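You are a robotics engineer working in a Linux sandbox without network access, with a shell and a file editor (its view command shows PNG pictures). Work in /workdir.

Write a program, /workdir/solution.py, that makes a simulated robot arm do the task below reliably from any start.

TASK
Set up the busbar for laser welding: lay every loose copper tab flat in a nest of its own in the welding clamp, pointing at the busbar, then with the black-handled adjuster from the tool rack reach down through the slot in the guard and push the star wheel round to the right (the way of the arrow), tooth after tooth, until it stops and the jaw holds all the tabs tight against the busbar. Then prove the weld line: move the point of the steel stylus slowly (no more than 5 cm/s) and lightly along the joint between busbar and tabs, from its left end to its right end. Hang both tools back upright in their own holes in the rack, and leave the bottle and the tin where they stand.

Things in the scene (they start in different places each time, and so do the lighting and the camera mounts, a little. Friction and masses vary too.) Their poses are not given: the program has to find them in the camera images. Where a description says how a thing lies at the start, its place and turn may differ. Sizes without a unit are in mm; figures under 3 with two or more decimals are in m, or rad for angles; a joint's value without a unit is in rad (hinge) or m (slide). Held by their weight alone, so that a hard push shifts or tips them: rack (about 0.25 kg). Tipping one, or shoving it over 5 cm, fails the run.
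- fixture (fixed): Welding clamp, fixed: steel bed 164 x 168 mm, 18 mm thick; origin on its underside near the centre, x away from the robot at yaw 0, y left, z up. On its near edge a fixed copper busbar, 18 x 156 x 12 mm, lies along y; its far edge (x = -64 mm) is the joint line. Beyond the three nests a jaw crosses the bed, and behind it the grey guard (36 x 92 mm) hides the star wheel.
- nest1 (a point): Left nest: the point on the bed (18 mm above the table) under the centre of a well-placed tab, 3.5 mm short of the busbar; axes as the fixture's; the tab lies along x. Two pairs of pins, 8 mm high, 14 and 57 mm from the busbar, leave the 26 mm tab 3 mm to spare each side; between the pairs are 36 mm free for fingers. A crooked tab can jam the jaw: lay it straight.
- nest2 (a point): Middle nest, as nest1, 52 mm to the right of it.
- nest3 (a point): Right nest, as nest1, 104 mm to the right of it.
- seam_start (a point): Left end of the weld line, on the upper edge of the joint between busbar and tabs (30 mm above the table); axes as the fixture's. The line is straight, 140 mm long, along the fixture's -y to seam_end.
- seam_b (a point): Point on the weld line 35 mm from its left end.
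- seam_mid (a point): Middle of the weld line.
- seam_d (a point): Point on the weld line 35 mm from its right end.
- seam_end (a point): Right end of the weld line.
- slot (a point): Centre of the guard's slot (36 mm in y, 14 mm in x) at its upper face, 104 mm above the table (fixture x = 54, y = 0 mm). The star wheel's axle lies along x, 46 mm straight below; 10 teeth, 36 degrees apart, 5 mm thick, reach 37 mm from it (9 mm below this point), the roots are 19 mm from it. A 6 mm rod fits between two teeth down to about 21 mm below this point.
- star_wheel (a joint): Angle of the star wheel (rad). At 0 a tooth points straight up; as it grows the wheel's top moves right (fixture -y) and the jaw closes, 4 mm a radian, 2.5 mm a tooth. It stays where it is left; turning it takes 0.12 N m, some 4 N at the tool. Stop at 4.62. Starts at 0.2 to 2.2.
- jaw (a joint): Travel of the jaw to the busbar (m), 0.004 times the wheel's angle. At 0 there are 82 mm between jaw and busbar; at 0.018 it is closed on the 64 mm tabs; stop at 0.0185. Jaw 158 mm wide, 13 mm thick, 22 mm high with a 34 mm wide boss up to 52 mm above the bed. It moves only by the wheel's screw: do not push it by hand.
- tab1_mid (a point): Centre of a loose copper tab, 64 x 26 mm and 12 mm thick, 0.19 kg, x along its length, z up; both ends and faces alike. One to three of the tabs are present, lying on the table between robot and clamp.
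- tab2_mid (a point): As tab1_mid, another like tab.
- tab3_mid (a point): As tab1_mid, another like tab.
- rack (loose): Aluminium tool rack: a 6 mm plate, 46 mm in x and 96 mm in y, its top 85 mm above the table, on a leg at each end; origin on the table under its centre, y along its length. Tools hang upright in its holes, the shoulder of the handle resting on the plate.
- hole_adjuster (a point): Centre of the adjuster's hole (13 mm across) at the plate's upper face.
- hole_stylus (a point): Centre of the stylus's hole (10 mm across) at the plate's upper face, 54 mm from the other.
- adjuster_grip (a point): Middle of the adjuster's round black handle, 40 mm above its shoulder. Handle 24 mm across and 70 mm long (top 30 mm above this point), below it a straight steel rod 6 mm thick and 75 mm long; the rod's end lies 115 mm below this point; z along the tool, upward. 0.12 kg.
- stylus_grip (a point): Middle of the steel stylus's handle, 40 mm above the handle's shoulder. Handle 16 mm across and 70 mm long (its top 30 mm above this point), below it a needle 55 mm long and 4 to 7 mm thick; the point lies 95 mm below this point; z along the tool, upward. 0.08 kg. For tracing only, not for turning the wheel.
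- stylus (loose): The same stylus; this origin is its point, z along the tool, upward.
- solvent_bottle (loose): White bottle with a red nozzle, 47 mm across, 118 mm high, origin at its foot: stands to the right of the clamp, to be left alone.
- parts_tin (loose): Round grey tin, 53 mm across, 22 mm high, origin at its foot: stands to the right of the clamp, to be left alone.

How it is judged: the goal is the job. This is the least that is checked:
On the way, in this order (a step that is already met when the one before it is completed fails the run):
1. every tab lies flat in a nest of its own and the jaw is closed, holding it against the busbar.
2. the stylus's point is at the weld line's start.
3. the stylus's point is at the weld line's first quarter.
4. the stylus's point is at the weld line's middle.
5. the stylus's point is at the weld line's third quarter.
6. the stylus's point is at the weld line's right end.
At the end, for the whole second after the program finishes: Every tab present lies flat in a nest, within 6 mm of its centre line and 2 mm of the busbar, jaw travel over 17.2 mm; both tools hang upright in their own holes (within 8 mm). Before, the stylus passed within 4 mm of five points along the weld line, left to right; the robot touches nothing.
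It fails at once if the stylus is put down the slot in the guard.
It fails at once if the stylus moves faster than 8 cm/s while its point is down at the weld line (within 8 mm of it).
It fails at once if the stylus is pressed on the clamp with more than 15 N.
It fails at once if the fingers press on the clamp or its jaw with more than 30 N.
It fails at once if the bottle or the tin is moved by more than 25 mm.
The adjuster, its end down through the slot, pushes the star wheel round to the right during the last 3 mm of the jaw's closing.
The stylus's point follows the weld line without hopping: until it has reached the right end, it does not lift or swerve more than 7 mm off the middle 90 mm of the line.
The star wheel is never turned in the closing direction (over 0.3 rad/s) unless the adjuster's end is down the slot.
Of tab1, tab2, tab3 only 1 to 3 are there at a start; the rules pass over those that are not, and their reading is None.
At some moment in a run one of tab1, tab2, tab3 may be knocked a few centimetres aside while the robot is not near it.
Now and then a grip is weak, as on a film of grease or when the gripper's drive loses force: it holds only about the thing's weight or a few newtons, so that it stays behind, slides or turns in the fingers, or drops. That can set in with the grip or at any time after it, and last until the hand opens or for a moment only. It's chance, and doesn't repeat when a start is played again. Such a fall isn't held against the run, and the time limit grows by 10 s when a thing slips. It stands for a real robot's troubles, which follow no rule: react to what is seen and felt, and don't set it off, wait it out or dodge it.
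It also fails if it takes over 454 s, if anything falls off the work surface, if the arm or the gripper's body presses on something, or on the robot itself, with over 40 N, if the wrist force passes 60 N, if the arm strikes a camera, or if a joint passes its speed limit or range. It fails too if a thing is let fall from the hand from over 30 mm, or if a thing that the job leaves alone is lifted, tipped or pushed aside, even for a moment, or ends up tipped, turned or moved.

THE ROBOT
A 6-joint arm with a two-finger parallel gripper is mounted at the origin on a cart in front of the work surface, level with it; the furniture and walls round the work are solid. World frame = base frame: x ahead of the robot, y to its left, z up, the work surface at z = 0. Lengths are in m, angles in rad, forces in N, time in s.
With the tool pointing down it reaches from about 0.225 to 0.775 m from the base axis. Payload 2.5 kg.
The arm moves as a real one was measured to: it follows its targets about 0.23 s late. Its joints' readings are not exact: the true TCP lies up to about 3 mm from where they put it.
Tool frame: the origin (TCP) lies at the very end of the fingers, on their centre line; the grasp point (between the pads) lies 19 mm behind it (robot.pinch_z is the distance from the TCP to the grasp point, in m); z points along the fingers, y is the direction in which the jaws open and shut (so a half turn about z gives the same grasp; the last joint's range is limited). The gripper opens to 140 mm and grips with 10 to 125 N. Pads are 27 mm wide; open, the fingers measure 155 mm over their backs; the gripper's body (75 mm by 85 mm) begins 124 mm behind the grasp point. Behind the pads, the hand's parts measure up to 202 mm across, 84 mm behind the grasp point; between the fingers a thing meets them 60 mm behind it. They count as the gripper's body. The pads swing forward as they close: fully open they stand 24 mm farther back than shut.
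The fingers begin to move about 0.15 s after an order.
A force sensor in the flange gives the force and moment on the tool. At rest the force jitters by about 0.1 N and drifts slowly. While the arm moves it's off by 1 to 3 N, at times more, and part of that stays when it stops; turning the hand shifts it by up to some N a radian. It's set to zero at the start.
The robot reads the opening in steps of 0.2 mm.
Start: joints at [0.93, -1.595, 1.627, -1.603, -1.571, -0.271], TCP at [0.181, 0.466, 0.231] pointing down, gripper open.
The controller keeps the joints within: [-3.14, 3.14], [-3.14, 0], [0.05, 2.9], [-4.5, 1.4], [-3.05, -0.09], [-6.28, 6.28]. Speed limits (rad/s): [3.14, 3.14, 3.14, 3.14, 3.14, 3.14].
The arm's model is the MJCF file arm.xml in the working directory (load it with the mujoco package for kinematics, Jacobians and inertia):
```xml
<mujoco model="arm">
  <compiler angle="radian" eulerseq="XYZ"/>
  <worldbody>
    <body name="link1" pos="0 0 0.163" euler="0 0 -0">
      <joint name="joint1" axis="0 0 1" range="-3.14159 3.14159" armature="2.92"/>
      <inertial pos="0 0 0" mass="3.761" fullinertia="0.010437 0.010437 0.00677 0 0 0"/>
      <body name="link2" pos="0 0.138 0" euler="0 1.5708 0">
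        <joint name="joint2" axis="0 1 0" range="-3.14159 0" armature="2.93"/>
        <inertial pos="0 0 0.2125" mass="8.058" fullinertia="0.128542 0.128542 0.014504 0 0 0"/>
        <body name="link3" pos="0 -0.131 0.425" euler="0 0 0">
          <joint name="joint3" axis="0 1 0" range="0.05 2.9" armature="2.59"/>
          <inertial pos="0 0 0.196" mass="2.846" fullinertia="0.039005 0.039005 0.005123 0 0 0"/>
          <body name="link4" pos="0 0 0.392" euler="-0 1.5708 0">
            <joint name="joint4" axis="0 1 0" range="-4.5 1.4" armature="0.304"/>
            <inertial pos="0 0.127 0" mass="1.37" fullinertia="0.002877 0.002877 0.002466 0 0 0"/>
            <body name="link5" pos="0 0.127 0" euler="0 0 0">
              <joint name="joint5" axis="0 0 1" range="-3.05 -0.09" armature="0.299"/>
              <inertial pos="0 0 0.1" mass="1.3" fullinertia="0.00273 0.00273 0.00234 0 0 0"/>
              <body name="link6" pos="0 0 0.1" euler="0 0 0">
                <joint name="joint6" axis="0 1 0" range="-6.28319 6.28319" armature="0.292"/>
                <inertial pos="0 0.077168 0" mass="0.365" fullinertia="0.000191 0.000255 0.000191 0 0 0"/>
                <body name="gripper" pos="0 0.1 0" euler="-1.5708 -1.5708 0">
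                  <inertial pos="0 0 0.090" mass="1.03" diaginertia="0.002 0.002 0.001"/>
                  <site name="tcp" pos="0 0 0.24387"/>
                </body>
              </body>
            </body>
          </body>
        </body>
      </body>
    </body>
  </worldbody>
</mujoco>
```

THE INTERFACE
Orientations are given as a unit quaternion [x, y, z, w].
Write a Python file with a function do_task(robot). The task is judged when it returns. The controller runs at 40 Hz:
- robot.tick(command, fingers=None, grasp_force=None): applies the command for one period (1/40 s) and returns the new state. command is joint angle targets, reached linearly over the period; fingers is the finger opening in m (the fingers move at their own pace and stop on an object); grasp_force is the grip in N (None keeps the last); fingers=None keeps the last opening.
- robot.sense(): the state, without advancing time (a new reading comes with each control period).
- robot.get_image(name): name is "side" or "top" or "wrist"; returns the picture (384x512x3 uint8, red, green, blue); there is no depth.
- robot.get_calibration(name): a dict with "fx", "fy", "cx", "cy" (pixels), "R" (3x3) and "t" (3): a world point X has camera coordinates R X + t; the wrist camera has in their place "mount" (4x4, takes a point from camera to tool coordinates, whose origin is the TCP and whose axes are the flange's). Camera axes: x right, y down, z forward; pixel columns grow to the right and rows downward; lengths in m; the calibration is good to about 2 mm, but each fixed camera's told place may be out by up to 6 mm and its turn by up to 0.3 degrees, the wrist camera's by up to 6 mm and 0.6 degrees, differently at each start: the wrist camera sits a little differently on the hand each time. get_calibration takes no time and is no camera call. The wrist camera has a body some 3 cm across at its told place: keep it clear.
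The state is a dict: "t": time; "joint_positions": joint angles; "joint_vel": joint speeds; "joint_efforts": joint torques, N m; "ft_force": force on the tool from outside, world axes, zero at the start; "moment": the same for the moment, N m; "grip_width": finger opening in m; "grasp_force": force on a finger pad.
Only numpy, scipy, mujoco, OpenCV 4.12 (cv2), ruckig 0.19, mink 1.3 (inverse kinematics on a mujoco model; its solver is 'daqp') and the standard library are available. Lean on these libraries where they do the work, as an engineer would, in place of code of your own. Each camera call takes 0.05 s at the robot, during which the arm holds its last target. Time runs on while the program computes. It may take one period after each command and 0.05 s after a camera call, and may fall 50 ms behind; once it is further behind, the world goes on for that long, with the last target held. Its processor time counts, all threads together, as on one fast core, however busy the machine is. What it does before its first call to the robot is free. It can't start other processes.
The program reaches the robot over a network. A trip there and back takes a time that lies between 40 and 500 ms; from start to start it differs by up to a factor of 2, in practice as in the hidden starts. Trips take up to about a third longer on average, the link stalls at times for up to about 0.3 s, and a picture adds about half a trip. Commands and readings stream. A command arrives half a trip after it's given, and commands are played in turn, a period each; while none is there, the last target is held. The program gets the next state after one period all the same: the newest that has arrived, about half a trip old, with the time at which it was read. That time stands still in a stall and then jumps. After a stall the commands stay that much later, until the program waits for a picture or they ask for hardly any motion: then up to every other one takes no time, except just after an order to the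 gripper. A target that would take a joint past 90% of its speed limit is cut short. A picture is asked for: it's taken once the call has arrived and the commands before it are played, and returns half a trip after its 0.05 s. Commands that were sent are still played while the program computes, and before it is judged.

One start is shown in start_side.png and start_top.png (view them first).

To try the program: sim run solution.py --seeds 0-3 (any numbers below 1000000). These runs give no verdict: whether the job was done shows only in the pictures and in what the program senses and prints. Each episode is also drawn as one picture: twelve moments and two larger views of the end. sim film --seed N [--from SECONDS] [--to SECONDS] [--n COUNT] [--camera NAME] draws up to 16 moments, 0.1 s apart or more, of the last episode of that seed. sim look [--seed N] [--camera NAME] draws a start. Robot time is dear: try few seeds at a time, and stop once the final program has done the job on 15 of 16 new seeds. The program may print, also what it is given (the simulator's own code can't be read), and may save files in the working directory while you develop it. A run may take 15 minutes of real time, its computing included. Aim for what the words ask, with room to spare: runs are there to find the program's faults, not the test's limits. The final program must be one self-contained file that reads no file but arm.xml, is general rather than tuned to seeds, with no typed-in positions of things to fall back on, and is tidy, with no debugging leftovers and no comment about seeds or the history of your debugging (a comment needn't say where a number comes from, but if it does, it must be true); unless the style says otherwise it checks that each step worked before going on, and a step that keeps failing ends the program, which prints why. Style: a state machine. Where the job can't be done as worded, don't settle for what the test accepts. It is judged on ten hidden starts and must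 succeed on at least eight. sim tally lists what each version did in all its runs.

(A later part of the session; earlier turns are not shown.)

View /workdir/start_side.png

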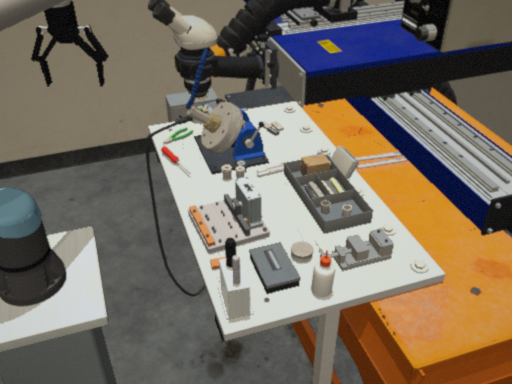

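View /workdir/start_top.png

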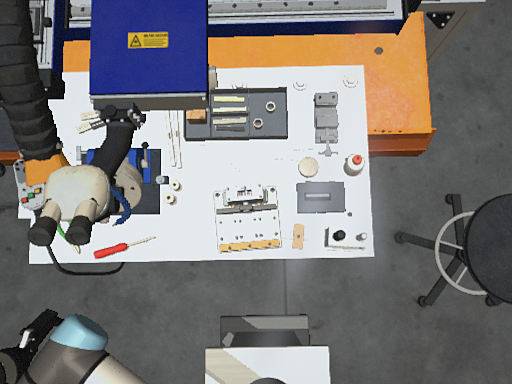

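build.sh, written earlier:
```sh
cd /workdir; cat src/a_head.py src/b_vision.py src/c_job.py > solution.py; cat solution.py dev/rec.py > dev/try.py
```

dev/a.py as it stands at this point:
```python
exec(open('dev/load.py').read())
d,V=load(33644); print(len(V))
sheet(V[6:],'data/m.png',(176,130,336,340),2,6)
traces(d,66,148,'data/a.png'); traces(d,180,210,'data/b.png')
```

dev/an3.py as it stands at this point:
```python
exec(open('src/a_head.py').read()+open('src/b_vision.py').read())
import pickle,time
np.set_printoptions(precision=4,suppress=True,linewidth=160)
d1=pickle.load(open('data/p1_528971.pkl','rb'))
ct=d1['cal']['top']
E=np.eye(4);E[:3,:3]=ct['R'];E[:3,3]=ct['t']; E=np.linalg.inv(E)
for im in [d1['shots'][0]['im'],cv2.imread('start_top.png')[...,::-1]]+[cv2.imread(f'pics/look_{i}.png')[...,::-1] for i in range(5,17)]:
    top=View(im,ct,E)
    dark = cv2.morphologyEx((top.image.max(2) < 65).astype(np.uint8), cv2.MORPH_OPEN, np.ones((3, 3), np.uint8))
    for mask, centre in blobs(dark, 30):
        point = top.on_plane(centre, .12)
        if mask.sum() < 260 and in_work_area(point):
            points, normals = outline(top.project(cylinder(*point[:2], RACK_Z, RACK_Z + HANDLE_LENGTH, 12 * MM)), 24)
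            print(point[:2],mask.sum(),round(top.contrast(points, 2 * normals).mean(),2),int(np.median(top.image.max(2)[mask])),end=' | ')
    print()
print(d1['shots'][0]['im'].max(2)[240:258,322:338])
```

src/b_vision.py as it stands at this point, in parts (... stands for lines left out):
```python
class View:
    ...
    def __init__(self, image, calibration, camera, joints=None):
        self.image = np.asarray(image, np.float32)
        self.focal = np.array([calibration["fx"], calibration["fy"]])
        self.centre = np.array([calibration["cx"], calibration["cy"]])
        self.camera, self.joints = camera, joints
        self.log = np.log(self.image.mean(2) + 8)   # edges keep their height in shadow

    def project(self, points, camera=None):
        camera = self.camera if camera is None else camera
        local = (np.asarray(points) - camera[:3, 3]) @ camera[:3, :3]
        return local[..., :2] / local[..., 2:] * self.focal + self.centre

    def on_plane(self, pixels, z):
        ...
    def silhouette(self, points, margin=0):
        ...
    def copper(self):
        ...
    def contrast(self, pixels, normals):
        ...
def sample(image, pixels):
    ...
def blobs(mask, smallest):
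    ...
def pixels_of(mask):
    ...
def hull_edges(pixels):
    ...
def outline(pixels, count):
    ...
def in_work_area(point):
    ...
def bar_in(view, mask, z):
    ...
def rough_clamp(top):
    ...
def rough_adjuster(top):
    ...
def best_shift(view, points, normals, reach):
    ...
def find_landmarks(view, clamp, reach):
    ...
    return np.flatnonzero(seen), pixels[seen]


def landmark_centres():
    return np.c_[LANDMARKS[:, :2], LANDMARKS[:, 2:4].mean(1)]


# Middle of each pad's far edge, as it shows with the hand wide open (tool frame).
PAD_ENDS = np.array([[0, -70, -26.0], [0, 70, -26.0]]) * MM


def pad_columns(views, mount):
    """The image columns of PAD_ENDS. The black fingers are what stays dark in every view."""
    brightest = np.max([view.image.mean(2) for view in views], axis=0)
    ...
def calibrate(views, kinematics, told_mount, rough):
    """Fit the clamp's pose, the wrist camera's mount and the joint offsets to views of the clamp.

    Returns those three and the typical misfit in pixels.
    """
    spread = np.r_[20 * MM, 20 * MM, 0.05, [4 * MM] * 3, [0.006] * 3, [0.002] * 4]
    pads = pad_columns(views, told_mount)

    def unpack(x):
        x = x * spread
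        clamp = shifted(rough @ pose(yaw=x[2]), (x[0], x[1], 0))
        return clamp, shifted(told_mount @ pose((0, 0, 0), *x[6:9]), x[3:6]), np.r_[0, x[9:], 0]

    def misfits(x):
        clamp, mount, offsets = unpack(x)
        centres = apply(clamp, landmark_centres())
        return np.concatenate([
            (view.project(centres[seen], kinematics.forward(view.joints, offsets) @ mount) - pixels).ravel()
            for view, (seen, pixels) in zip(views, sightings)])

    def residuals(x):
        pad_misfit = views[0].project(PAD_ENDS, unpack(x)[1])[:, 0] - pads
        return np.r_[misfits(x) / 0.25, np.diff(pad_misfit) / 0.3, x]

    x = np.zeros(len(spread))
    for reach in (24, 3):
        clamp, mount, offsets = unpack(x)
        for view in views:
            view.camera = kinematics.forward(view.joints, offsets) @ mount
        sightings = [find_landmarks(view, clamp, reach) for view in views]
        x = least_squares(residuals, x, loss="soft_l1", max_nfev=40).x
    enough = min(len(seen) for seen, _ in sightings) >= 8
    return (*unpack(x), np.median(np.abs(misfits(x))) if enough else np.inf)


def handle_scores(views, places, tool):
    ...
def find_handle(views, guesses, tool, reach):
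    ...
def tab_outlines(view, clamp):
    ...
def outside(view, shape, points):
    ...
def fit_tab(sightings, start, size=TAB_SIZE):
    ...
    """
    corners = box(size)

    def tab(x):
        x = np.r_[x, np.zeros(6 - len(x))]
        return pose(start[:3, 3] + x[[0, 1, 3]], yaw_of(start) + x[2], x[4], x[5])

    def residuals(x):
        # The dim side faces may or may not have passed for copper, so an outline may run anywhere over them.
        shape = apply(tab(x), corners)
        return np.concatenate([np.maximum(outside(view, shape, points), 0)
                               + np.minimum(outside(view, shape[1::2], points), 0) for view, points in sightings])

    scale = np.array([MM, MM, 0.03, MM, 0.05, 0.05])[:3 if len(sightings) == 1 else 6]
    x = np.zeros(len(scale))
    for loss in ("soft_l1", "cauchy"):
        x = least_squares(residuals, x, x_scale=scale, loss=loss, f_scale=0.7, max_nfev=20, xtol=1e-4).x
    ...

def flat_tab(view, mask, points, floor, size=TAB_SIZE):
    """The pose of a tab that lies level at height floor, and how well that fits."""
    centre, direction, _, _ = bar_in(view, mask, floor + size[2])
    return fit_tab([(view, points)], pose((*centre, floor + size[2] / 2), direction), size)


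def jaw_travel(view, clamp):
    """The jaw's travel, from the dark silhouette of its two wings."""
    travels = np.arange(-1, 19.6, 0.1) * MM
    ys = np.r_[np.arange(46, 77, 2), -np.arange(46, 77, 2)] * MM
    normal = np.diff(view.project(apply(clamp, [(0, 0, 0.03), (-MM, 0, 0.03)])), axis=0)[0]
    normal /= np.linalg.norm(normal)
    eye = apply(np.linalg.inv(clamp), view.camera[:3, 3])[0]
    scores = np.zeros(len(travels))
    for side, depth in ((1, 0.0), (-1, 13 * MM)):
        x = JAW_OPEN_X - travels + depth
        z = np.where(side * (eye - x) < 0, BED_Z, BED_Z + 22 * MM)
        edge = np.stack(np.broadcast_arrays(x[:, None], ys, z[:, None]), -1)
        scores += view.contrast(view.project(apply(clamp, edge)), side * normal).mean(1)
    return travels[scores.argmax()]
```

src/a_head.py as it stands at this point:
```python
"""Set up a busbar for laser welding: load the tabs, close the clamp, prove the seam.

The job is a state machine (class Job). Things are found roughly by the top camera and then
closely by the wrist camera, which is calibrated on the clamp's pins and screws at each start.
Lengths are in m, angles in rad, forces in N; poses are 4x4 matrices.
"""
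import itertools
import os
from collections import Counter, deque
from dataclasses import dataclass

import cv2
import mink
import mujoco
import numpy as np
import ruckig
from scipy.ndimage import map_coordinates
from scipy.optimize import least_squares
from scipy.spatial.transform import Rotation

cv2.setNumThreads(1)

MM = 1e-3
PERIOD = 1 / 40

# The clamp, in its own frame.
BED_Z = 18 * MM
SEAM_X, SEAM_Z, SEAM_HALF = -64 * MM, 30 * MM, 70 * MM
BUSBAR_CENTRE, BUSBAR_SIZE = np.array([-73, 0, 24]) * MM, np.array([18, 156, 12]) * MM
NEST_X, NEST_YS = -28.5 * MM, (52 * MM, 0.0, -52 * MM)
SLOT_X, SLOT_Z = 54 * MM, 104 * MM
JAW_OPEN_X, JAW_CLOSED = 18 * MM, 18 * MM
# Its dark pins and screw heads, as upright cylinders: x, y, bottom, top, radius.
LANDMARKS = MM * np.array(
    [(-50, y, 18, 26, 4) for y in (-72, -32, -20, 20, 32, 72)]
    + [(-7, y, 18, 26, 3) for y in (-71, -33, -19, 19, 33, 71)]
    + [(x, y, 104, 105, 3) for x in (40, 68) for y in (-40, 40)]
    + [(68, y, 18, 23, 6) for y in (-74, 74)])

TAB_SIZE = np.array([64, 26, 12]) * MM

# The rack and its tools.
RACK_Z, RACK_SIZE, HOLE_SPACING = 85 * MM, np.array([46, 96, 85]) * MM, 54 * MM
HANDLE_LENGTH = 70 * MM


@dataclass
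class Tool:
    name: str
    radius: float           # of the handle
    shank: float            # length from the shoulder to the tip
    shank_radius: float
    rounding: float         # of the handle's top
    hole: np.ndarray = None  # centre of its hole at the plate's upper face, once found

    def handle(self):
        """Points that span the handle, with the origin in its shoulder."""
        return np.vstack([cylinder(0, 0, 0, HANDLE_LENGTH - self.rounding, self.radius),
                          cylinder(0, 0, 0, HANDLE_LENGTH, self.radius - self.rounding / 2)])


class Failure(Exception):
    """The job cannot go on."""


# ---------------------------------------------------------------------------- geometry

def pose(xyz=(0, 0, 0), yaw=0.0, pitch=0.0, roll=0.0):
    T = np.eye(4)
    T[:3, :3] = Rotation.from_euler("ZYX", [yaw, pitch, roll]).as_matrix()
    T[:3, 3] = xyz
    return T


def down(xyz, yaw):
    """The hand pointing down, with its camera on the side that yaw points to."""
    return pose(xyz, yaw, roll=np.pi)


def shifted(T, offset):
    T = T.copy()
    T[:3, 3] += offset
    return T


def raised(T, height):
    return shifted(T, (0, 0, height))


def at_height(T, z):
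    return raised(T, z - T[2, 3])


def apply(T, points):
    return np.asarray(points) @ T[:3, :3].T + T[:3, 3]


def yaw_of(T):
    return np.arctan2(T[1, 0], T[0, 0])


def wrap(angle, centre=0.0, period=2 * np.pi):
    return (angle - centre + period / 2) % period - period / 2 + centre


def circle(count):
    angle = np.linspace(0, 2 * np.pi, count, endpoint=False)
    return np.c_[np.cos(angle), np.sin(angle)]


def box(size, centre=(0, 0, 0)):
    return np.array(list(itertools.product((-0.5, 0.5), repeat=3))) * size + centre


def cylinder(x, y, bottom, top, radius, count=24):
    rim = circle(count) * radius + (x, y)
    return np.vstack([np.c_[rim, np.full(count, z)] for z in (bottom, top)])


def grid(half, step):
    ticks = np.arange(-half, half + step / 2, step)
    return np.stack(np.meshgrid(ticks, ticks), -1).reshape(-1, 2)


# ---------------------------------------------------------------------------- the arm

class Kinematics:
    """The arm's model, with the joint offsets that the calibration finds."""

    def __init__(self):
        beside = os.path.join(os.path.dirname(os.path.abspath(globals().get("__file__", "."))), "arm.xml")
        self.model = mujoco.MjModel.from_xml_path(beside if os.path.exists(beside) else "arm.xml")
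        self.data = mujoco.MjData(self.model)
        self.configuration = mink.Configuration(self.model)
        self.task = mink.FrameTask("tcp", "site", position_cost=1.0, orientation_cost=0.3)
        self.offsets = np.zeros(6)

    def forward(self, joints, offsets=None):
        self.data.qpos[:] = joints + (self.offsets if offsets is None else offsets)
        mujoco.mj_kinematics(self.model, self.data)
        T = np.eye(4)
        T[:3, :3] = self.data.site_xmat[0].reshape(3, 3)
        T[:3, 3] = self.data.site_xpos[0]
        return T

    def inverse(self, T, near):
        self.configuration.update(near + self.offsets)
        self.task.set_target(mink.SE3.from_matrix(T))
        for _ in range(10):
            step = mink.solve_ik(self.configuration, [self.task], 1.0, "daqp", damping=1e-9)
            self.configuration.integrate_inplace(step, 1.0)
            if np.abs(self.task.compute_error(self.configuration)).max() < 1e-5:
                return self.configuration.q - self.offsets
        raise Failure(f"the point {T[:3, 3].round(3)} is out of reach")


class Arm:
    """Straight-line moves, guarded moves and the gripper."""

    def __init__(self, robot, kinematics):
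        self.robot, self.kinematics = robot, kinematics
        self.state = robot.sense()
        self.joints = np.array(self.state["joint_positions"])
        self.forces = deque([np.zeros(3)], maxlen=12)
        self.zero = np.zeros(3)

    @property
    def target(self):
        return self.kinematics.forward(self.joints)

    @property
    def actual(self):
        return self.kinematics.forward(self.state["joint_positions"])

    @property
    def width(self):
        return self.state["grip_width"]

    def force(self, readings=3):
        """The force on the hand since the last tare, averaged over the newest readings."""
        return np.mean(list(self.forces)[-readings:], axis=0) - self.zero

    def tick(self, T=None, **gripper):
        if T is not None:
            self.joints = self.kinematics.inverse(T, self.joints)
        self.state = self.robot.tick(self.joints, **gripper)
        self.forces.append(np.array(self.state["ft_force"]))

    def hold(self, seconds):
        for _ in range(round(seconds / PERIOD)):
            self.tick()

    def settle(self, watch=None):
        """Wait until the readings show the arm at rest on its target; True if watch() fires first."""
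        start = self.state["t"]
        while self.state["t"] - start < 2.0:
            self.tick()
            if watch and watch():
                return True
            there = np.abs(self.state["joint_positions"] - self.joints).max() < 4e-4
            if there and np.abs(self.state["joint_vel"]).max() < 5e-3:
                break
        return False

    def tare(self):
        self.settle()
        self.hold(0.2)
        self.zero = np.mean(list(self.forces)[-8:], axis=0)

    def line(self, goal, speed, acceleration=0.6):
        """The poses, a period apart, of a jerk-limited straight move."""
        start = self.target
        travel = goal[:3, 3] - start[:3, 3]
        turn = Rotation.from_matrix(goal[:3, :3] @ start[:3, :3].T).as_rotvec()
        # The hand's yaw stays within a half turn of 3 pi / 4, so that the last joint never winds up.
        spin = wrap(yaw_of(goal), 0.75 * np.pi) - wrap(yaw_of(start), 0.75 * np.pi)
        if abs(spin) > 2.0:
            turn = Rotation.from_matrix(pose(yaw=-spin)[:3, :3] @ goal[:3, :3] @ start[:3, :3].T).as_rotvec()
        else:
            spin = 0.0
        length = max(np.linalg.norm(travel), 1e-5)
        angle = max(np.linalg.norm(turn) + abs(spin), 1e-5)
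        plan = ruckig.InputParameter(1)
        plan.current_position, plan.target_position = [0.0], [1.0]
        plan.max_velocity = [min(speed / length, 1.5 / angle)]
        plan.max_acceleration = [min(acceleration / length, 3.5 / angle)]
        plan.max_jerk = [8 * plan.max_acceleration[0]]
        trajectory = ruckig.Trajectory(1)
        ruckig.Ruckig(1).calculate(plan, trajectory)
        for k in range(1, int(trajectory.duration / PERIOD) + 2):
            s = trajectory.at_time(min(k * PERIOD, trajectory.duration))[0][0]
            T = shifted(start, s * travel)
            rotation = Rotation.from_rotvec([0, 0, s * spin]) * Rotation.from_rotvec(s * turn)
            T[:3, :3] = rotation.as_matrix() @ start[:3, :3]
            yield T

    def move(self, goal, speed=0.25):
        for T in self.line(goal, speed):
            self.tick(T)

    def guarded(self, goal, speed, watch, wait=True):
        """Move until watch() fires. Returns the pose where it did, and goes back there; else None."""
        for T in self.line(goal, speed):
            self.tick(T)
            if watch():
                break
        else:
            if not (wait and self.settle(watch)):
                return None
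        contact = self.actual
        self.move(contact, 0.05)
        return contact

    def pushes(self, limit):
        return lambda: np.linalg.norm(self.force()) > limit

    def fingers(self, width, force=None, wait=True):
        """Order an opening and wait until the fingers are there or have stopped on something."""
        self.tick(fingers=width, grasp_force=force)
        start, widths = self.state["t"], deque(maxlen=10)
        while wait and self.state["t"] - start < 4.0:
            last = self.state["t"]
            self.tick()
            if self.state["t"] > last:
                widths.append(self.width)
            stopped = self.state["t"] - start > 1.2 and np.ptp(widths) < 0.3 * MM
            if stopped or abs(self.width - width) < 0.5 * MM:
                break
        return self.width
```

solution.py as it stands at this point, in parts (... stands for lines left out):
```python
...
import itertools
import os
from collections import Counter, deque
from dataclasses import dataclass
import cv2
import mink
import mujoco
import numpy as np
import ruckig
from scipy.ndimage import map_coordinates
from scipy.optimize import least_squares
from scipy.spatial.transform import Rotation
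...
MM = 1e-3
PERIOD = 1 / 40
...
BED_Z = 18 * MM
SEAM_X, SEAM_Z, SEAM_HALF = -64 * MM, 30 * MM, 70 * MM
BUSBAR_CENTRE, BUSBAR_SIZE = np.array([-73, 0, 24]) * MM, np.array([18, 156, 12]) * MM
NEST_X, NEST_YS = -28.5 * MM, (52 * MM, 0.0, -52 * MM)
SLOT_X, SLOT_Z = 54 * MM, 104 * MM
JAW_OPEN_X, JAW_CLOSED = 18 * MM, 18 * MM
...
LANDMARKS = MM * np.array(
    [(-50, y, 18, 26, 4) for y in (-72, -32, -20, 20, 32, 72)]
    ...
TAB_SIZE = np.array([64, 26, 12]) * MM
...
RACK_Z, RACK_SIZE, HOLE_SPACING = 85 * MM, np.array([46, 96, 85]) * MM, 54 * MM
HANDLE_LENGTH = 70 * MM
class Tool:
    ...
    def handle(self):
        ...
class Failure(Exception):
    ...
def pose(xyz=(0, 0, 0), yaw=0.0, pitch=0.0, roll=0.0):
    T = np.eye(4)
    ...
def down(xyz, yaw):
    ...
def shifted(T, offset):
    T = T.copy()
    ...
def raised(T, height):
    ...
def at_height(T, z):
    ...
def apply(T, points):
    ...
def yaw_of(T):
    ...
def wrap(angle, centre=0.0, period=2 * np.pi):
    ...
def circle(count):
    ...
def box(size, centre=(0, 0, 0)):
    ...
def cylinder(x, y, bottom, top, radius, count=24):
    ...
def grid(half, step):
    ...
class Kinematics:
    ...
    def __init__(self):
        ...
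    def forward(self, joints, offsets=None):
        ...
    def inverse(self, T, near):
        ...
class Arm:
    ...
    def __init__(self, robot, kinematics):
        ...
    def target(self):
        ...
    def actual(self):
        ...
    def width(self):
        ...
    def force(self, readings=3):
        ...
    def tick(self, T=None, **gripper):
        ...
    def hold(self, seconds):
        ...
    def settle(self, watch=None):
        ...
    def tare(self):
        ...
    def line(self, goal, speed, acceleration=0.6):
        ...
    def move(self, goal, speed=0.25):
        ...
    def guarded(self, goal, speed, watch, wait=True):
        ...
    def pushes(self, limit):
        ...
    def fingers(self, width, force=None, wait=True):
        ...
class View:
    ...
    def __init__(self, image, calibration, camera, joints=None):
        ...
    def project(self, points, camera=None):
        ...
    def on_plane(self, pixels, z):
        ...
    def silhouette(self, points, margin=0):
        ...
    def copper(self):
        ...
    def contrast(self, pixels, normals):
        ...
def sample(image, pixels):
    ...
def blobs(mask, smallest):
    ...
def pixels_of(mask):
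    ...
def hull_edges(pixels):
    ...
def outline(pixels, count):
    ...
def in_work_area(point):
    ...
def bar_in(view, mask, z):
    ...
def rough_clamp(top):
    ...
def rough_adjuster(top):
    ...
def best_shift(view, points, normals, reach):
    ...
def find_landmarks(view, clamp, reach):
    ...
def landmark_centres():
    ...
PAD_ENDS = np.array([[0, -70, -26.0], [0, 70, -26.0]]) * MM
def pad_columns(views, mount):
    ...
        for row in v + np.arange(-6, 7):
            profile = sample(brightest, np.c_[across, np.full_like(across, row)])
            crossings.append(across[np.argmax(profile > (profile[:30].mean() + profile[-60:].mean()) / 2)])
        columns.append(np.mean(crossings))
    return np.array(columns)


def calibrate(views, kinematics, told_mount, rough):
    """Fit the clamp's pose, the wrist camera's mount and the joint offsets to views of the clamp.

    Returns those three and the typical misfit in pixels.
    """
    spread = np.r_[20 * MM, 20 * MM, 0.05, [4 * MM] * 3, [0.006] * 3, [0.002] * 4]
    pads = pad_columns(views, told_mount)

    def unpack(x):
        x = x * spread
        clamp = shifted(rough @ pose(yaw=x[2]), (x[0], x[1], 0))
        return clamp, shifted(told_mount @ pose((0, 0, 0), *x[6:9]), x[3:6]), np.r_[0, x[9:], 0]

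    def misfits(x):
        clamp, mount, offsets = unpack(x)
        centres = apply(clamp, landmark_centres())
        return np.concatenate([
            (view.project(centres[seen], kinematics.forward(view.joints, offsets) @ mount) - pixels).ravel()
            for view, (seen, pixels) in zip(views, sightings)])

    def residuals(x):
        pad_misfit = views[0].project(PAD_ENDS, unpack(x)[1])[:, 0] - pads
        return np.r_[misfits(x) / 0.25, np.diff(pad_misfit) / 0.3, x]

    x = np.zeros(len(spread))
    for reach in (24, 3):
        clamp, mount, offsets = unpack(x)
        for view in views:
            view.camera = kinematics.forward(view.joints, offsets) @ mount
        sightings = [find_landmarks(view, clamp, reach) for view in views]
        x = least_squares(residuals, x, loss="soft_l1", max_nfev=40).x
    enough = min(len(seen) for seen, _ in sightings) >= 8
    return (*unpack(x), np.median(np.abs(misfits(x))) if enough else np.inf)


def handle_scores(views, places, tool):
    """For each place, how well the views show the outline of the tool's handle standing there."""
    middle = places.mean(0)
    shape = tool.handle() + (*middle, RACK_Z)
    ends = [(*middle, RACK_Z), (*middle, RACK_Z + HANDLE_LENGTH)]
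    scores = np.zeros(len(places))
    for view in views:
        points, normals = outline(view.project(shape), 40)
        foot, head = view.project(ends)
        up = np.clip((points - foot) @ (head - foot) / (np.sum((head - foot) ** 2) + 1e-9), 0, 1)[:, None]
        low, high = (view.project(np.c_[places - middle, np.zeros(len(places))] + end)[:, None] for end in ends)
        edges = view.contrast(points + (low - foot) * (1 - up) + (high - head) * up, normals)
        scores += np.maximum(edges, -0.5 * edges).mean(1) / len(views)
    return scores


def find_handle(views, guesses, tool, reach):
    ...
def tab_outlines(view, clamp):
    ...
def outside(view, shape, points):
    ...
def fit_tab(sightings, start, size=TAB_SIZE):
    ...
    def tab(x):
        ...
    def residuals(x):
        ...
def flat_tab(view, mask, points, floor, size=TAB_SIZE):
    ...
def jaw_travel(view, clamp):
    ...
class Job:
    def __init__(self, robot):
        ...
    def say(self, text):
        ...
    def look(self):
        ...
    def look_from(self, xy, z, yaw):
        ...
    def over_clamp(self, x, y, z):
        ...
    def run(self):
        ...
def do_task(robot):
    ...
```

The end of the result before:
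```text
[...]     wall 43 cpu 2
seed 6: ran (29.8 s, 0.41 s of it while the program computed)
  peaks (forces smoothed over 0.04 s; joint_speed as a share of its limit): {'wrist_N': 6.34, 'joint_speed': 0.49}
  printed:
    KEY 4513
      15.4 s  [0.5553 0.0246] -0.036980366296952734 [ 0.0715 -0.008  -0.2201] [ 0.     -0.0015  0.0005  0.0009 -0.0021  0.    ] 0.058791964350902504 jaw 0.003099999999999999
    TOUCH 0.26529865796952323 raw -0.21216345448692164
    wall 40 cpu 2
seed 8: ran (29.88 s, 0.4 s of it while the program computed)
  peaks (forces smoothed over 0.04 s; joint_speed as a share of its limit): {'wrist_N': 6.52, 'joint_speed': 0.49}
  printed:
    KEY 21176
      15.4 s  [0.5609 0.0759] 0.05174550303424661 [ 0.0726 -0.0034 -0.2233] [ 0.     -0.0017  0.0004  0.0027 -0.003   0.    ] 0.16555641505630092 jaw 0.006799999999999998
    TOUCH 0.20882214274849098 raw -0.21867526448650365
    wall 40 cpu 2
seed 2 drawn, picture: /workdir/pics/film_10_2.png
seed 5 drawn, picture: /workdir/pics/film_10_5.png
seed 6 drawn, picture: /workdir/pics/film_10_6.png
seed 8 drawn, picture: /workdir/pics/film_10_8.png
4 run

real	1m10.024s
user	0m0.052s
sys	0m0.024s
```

```bash
cd /workdir; cat > dev/a.py <<'E'
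exec(open('dev/load.py').read())
o=[]
for key in (33644,24630,4513,21176):
    d,V=load(key); m=d['cal']['wrist']['mount']
    p=pad_columns(V[:4],m); print(p,np.diff(p),[np.diff(pad_columns([v],m)).round(1)[0] for v in V[:4]], (d['mount']-m)[:3,3]*1000, d['log'][300][1]['grip_width'])
    b=np.max([v.image for v in V[:4]],0); o.append(cv2.resize(b[200:270,140:390,::-1].astype(np.uint8),None,fx=6,fy=6,interpolation=0))
    src=open('solution.py').read(); a=src.index('def calibrate(views'); b=src.index('def handle_scores')
    exec(src[a:b].replace('np.diff(pad_misfit) / 0.3, ',''))
    c,mo,off,mis=calibrate(V[:4],K,m,d['clamp']); q=d['log'][-60][0]
    print('  nofinger',(mo-m)[:3,3]*1000,off,mis,(K.forward(q,off)-K.forward(q,0*off))[:3,3]*1000, 'pred',np.diff(V[0].project(PAD_ENDS,mo)[:,0]),V[0].project(PAD_ENDS,mo)[:,0].mean()-p.mean())
cv2.imwrite('data/a.png',np.vstack(o))
E
python3 dev/a.py
```

View /workdir/data/a.png

```text
[159.1459 366.6458] [207.4999] [np.float64(202.7), np.float64(207.5), np.float64(204.5), np.float64(204.5)] [ 4.8771 -1.1407  2.4336] 0.14005599999999999
  nofinger [ 5.2367 -1.1185 -0.8384] [ 0.     -0.0021  0.0017  0.0018 -0.0016  0.    ] 0.1875693687752289 [-1.3319 -0.2907  0.1645] pred [203.9975] 2.3098321155531494
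[163.1114 366.381 ] [203.2695] [np.float64(203.2), np.float64(202.5), np.float64(195.9), np.float64(203.3)] [-3.1877 -2.3911 -3.2382] 0.14005599999999999
  nofinger [-3.3415 -2.3533 -2.0743] [ 0.     -0.0019  0.0008  0.0016 -0.0036  0.    ] 0.15704665510506288 [-0.8939 -1.1154  0.5177] pred [204.5327] 0.8349171353826819
[160.1809 370.2067] [210.0258] [np.float64(210.0), np.float64(210.0), np.float64(210.1), np.float64(210.0)] [ 1.0849 -2.7096  4.496 ] 0.14005599999999999
  nofinger [ 1.112  -2.5975  4.5984] [ 0.     -0.0016  0.0003  0.0011 -0.0022  0.    ] 0.1424214305440472 [-0.4639 -0.6687  0.5898] pred [210.1427] 0.17538619817770496
[156.8752 363.6454] [206.7702] [np.float64(207.0), np.float64(206.9), np.float64(203.4), np.float64(206.8)] [2.1392 1.8252 1.3044] 0.14005599999999999
  nofinger [2.0705 1.7465 0.9961] [ 0.     -0.0014  0.0008  0.0022 -0.0031  0.    ] 0.16687762463265443 [-1.1133 -0.9308  0.1845] pred [206.4621] 1.0926592922834288
```

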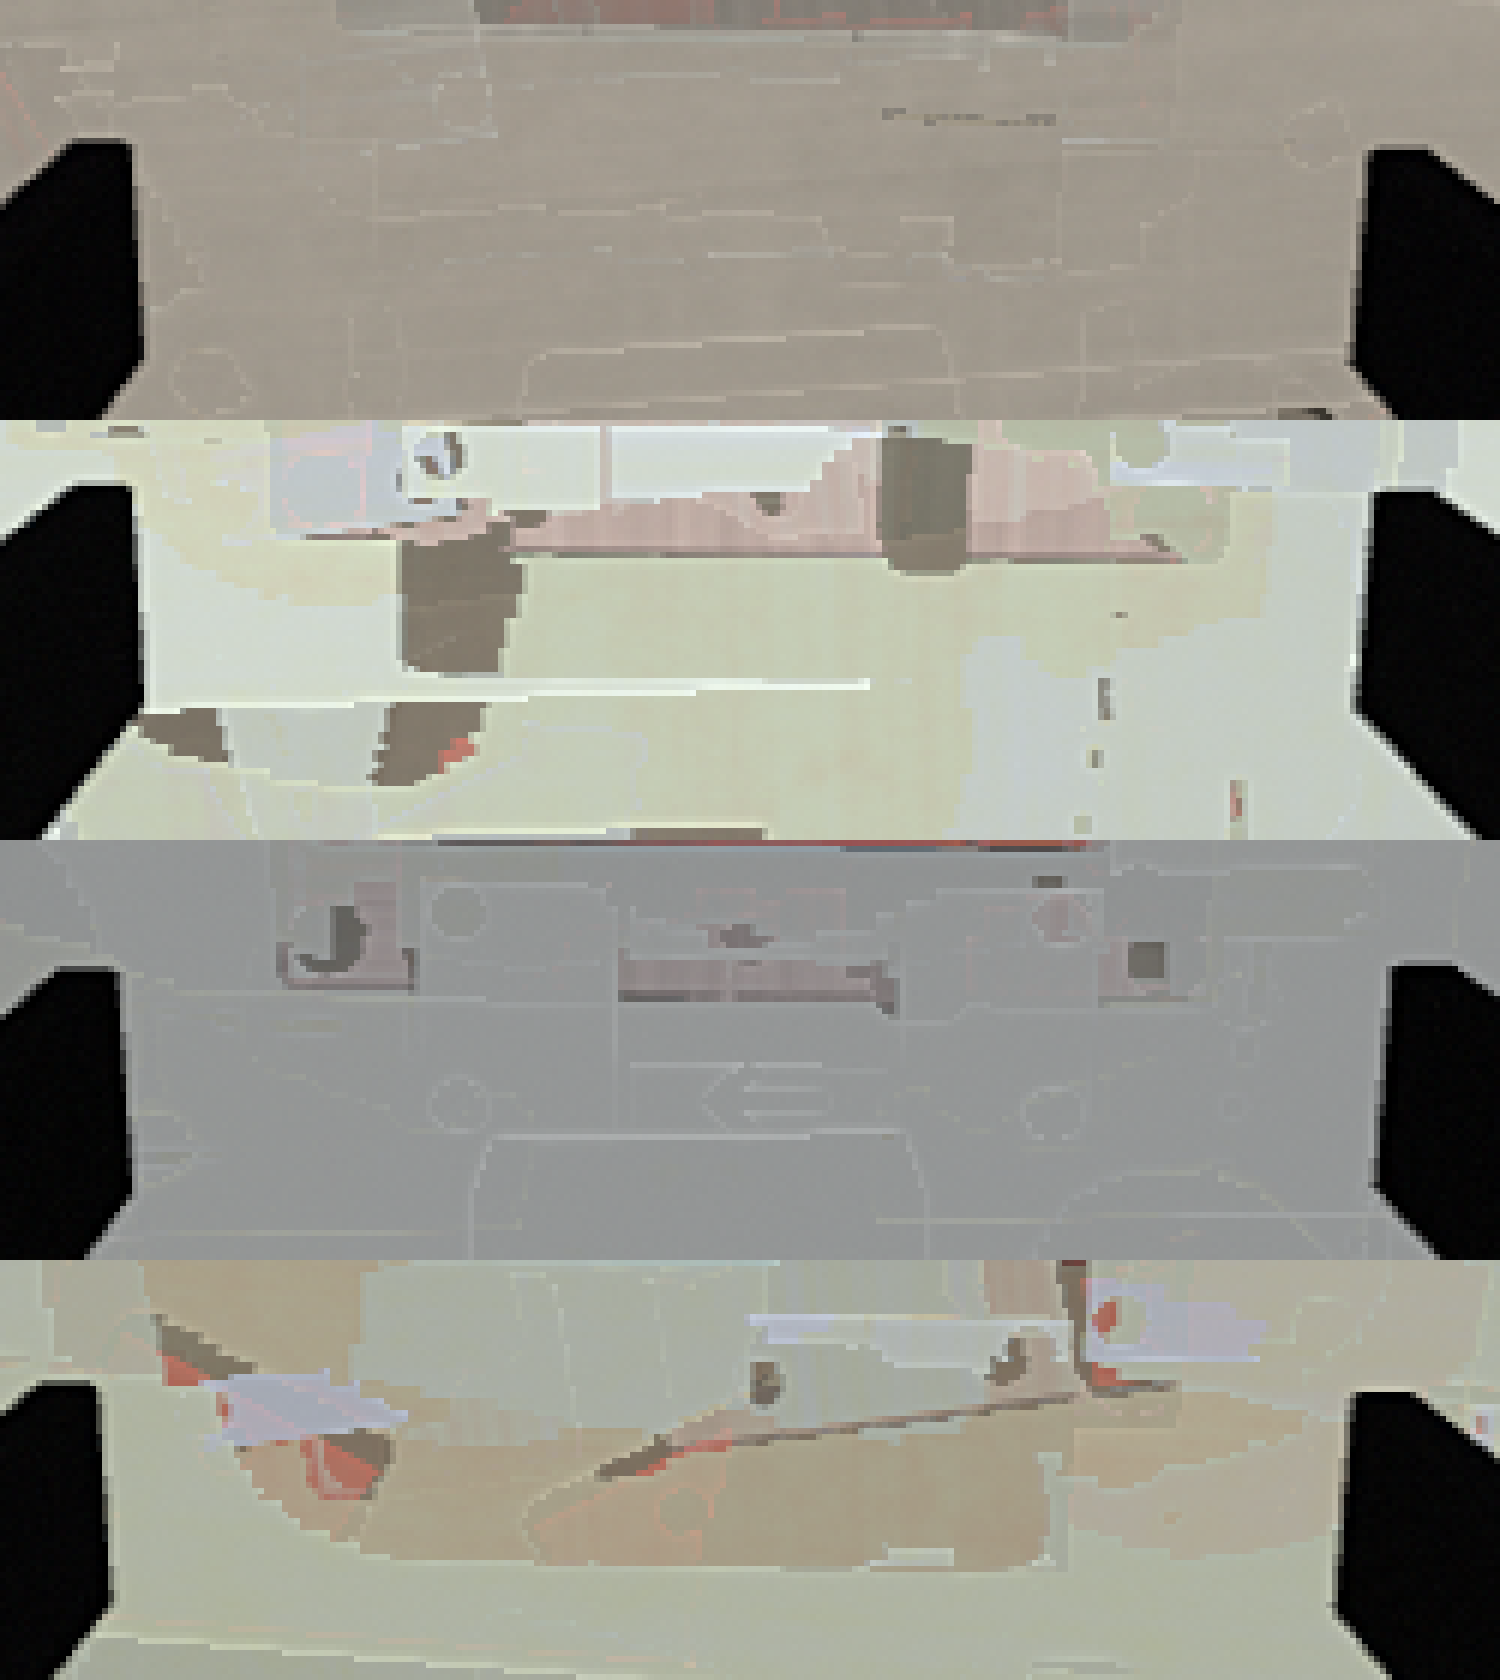

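```bash
cd /workdir; python3 - <<'E'
s=open('src/b_vision.py').read()
a=s.index("# Middle of each pad's far edge"); b=s.index("def calibrate")
s=s[:a]+s[b:]
s=s.replace("    pads = pad_columns(views, told_mount)\n","")
s=s.replace('''    def residuals(x):
        pad_misfit = views[0].project(PAD_ENDS, unpack(x)[1])[:, 0] - pads
        return np.r_[misfits(x) / 0.25, np.diff(pad_misfit) / 0.3, x]

''','')
s=s.replace('x = least_squares(residuals, x, loss="soft_l1", max_nfev=40).x','x = least_squares(lambda x: np.r_[misfits(x) / 0.25, x], x, loss="soft_l1", max_nfev=40).x')
a=s.index("def jaw_travel")
s=s[:a]+'''def tab_in_hand(view, top):
    """How far a held tab's centre lies ahead of the TCP, or None if it has slid, tilted or gone.

    The view's camera is given in the tool frame, and top is the z there of the tab's upper face.
    """
    xs = np.arange(-46, 46, 0.2) * MM
    lines = np.stack(np.broadcast_arrays(xs[:, None], np.array([-2, 0, 2]) * MM, top), -1)
    copper = np.r_[False, sample(view.copper(), view.project(lines)).mean(1) > 0, False]
    runs = xs[np.minimum(np.flatnonzero(np.diff(copper)), len(xs) - 1)].reshape(-1, 2)
    runs = runs[runs[:, 1] - runs[:, 0] > 18 * MM]
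    if len(runs) != 2:
        return None
    # The dark spot in the tab's centre parts its two halves; the nearer end face may show as well.
    centre = (runs[0, 1] + runs[1, 0]) / 2
    behind, ahead = centre - runs[0, 0] - TAB_SIZE[0] / 2, runs[1, 1] - centre - TAB_SIZE[0] / 2
    return centre if abs(behind) < 1.2 * MM and -1.2 * MM < ahead < 3.4 * MM else None


def held_pose(slide=0.0, turn=0.0, shift=0.0):
    """Pose in the hand of a tool (origin in its shoulder, z up) that has moved between the pads."""
    pivot = (GRIP_HEIGHT + slide - HANDLE_LENGTH) / 2
    return pose((shift, 0, pivot), pitch=turn) @ pose((0, 0, GRIP_HEIGHT + slide - pivot), roll=np.pi)


def tool_in_hand(view, tool, poses):
    """For each pose in the hand, how well the view shows the handle's two ends, and the shank's end.

    The view's camera is given in the tool frame.
    """
    arc = circle(24)[np.arange(-3, 4)]
    rims = [np.c_[side * arc * radius, np.full(len(arc), z), side * arc, np.zeros(len(arc))]
            for side, radius, z in ((1, tool.radius, 0), (-1, tool.radius, HANDLE_LENGTH - tool.rounding),
                                    (1, tool.tip_radius, tool.tip_radius - tool.shank))]
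    edges = np.array(rims)
    points = np.einsum("nij,rkj->nrki", poses[:, :3, :3], edges[..., :3]) + poses[:, None, None, :3, 3]
    outward = np.einsum("nij,rkj->nrki", poses[:, :3, :3], edges[..., 3:])
    pixels = view.project(points)
    normals = view.project(points + MM * outward) - pixels
    contrast = view.contrast(pixels, normals / np.linalg.norm(normals, axis=-1, keepdims=True))
    return contrast.mean(2)


def jaw_travel(view, clamp):
    """The jaw's travel, from the edges of its dark wings; the view is from above the nests."""
    travels = np.arange(-1, 20, 0.1) * MM
    normal = np.diff(view.project(apply(clamp, [(0, 0, BED_Z), (-MM, 0, BED_Z)])), axis=0)[0]
    normal /= np.linalg.norm(normal)
    scores = np.zeros(len(travels))
    for side, depth, z, ys in ((1, 0, BED_Z, np.arange(22, 31)), (-1, 13 * MM, BED_Z + 22 * MM, np.arange(58, 77, 2))):
        edge = np.stack(np.broadcast_arrays((JAW_OPEN_X + depth - travels)[:, None], np.r_[ys, -ys] * MM, z), -1)
        scores += view.contrast(view.project(apply(clamp, edge)), side * normal).mean(1)
    return travels[scores.argmax()]
'''
s=s.replace('''    def project(self, points''','''    def seen_from(self, camera):
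        """The same picture with its camera's pose given in another frame."""
        view = copy.copy(self)
        view.camera = camera
        return view

    def project(self, points''')
open('src/b_vision.py','w').write(s)
s=open('src/a_head.py').read()
s=s.replace("import itertools","import copy\nimport itertools").replace("shank_radius","tip_radius").replace("HANDLE_LENGTH = 70 * MM","HANDLE_LENGTH = 70 * MM\nGRIP_HEIGHT = 9 * MM        # of the TCP above a tool's shoulder")
open('src/a_head.py','w').write(s)
E
sh dev/build.sh; cat > dev/a.py <<'E'
exec(open('dev/load.py').read())
d,V=load(33644)
c,mo,off,mis=calibrate(V[:4],K,d['cal']['wrist']['mount'],d['clamp']); K.offsets=off
for v in V: v.camera=K.forward(v.joints)@mo
print([round(jaw_travel(v,c)*1000,1) for v in [V[3],V[8]]+V[15:23]])
print([tab_in_hand(v.seen_from(mo),-0.012+x) for v in V[6:9] for x in (-0.001,0.003)])
A=Tool("adjuster", 12 * MM, 75 * MM, 3 * MM, 8 * MM); S=Tool("stylus", 8 * MM, 55 * MM, 1 * MM, 4 * MM)
sh=np.arange(-3,3.1,.25)
for tool,vs in ((A,V[11:25]),(S,V[25:35])):
  for v in vs:
    sc=tool_in_hand(v.seen_from(mo),tool,np.array([held_pose(-0.003,0,x*MM) for x in sh])); i=np.abs(sc).argmax(0)
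    print(round(v.t),sh[i],sc[i,[0,1,2]].round(2))
def draw(v,im,f):
    tool=A if v.t<160 else S; T=held_pose(-0.003)
    for sh_ in (tool.handle(),cylinder(0,0,-tool.shank,0,tool.tip_radius)):
        cv2.polylines(im,[f(hull_edges(v.project(apply(T,sh_),mo))[0])],True,(0,255,0))
sheet([V[i] for i in (13,14,16,28,29,31)],'data/m.png',(236,185,296,295),6,6,draw)
E
python3 dev/a.py
```

View /workdir/data/m.png

```text
Traceback (most recent call last):
  File "/workdir/dev/a.py", line 5, in <module>
    print([round(jaw_travel(v,c)*1000,1) for v in [V[3],V[8]]+V[15:23]])
                                                        ~^^^
IndexError: list index out of range
```

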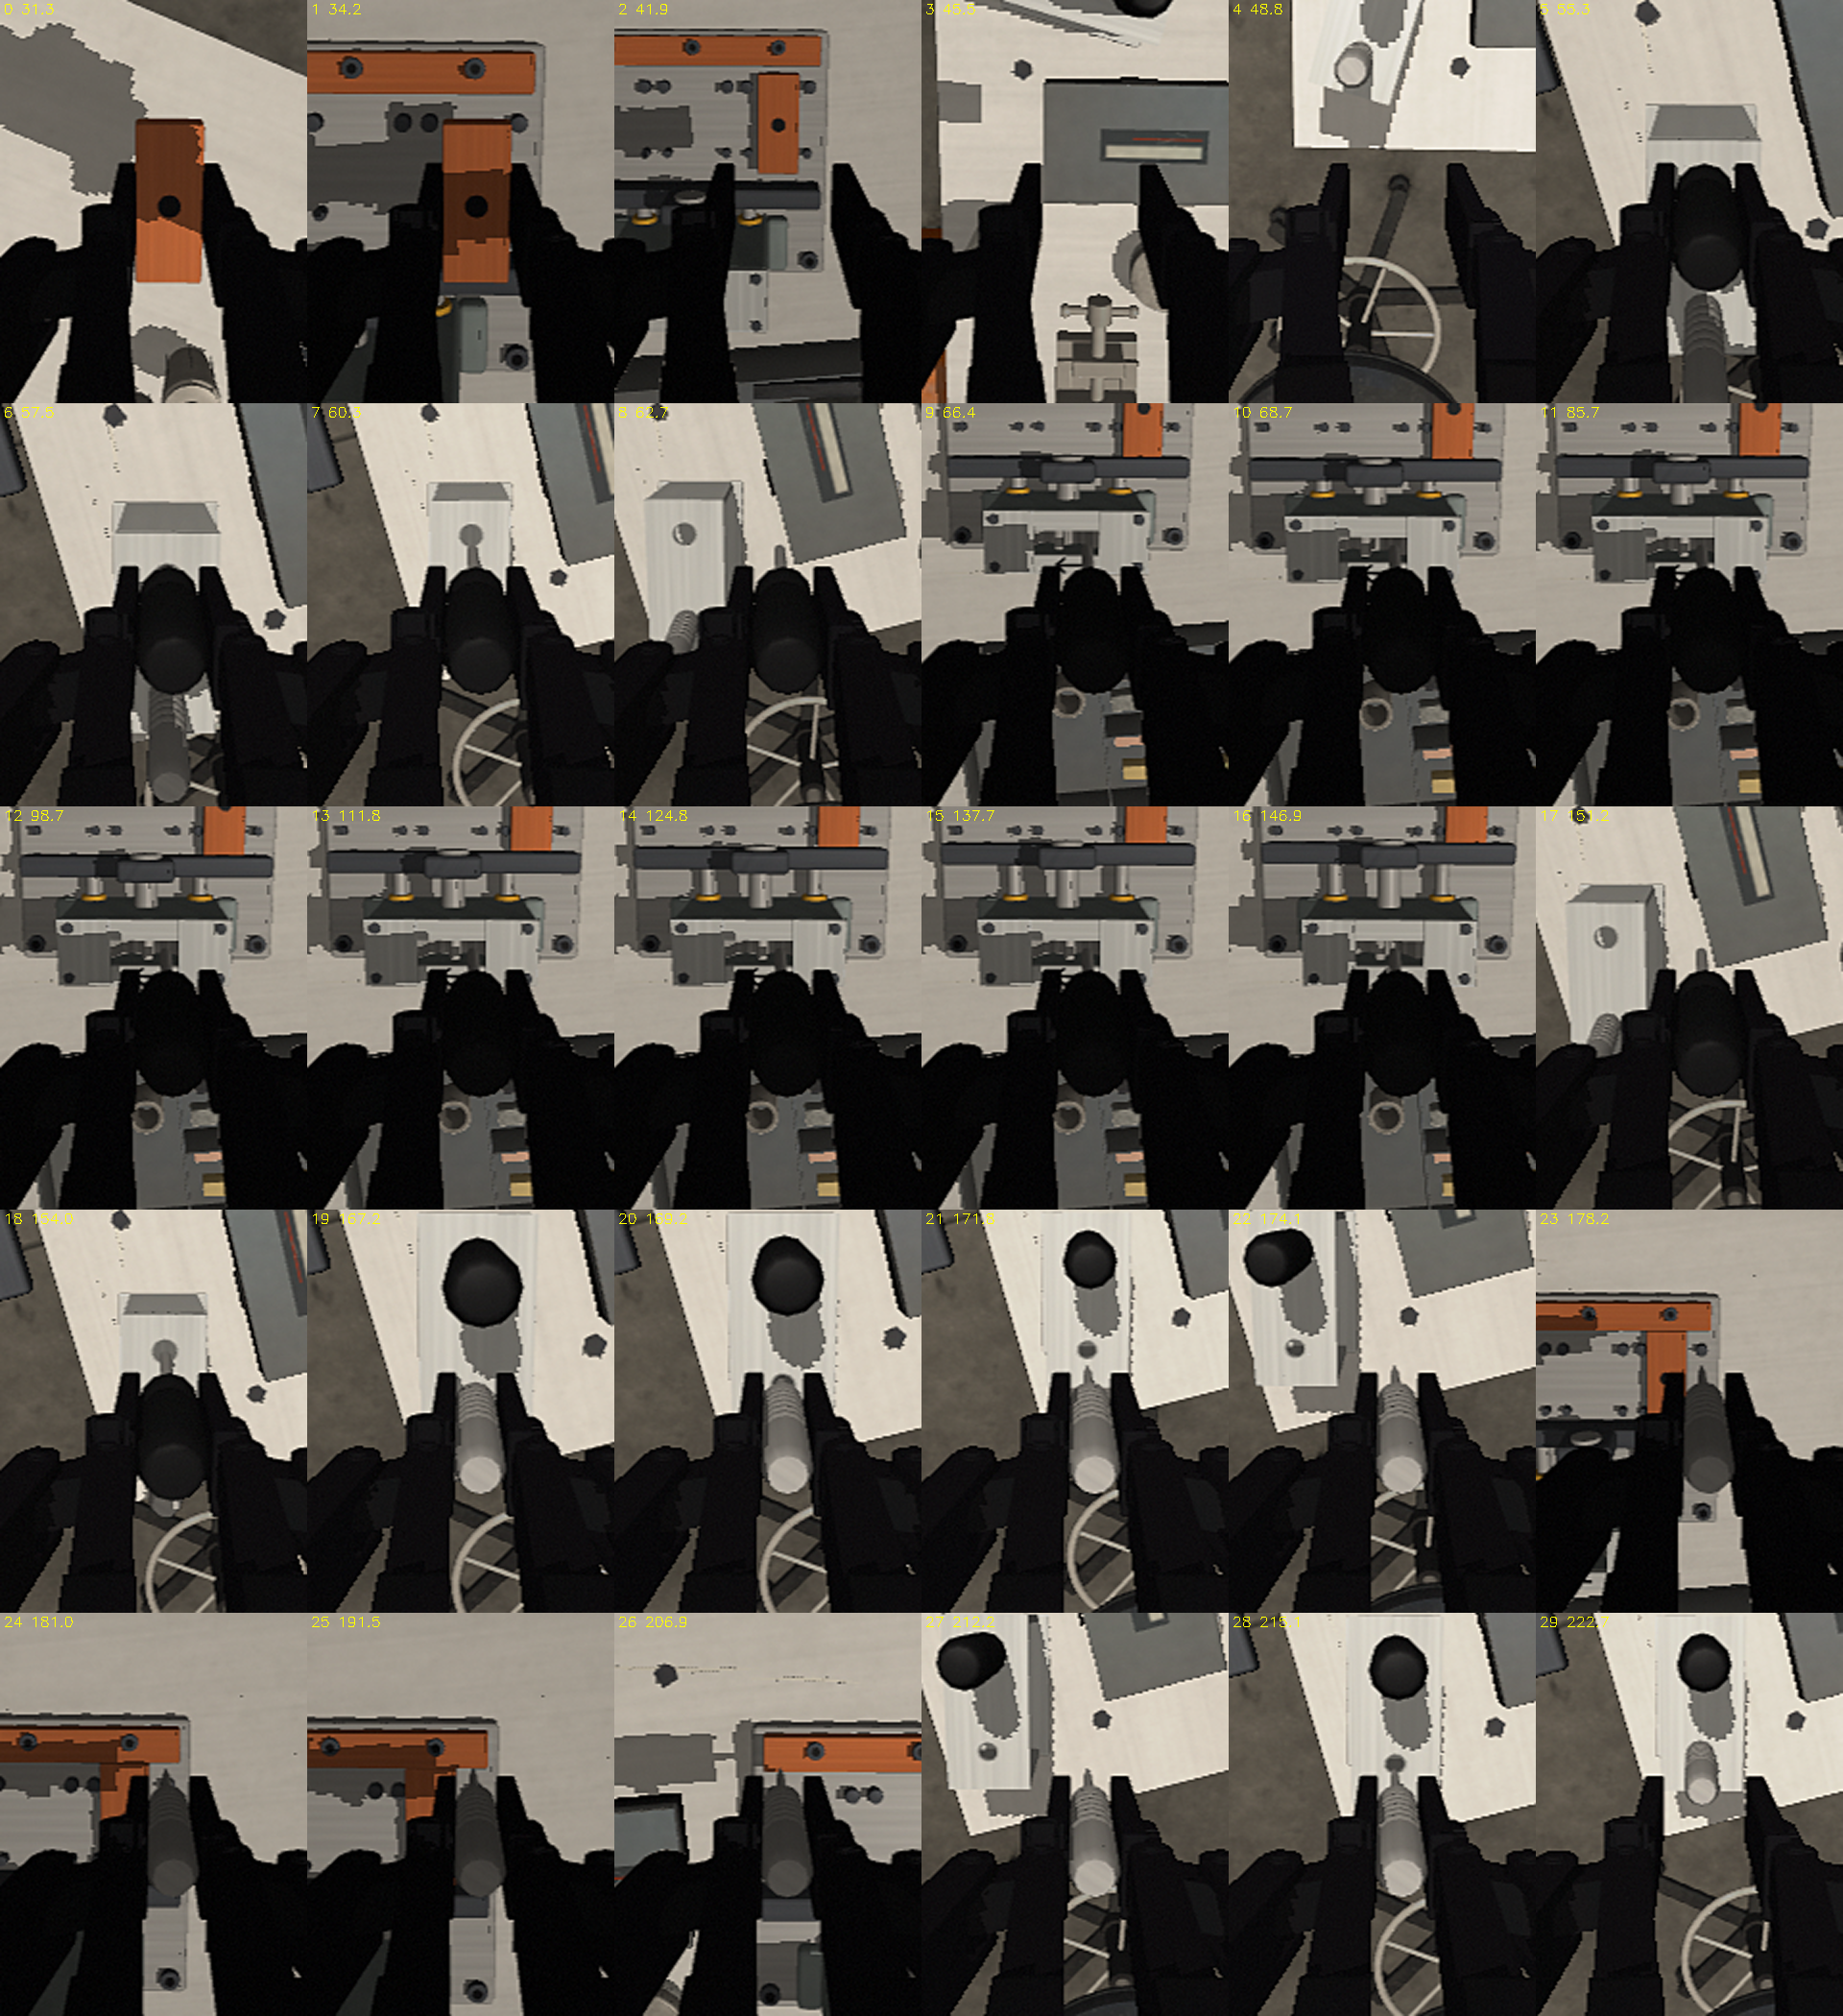

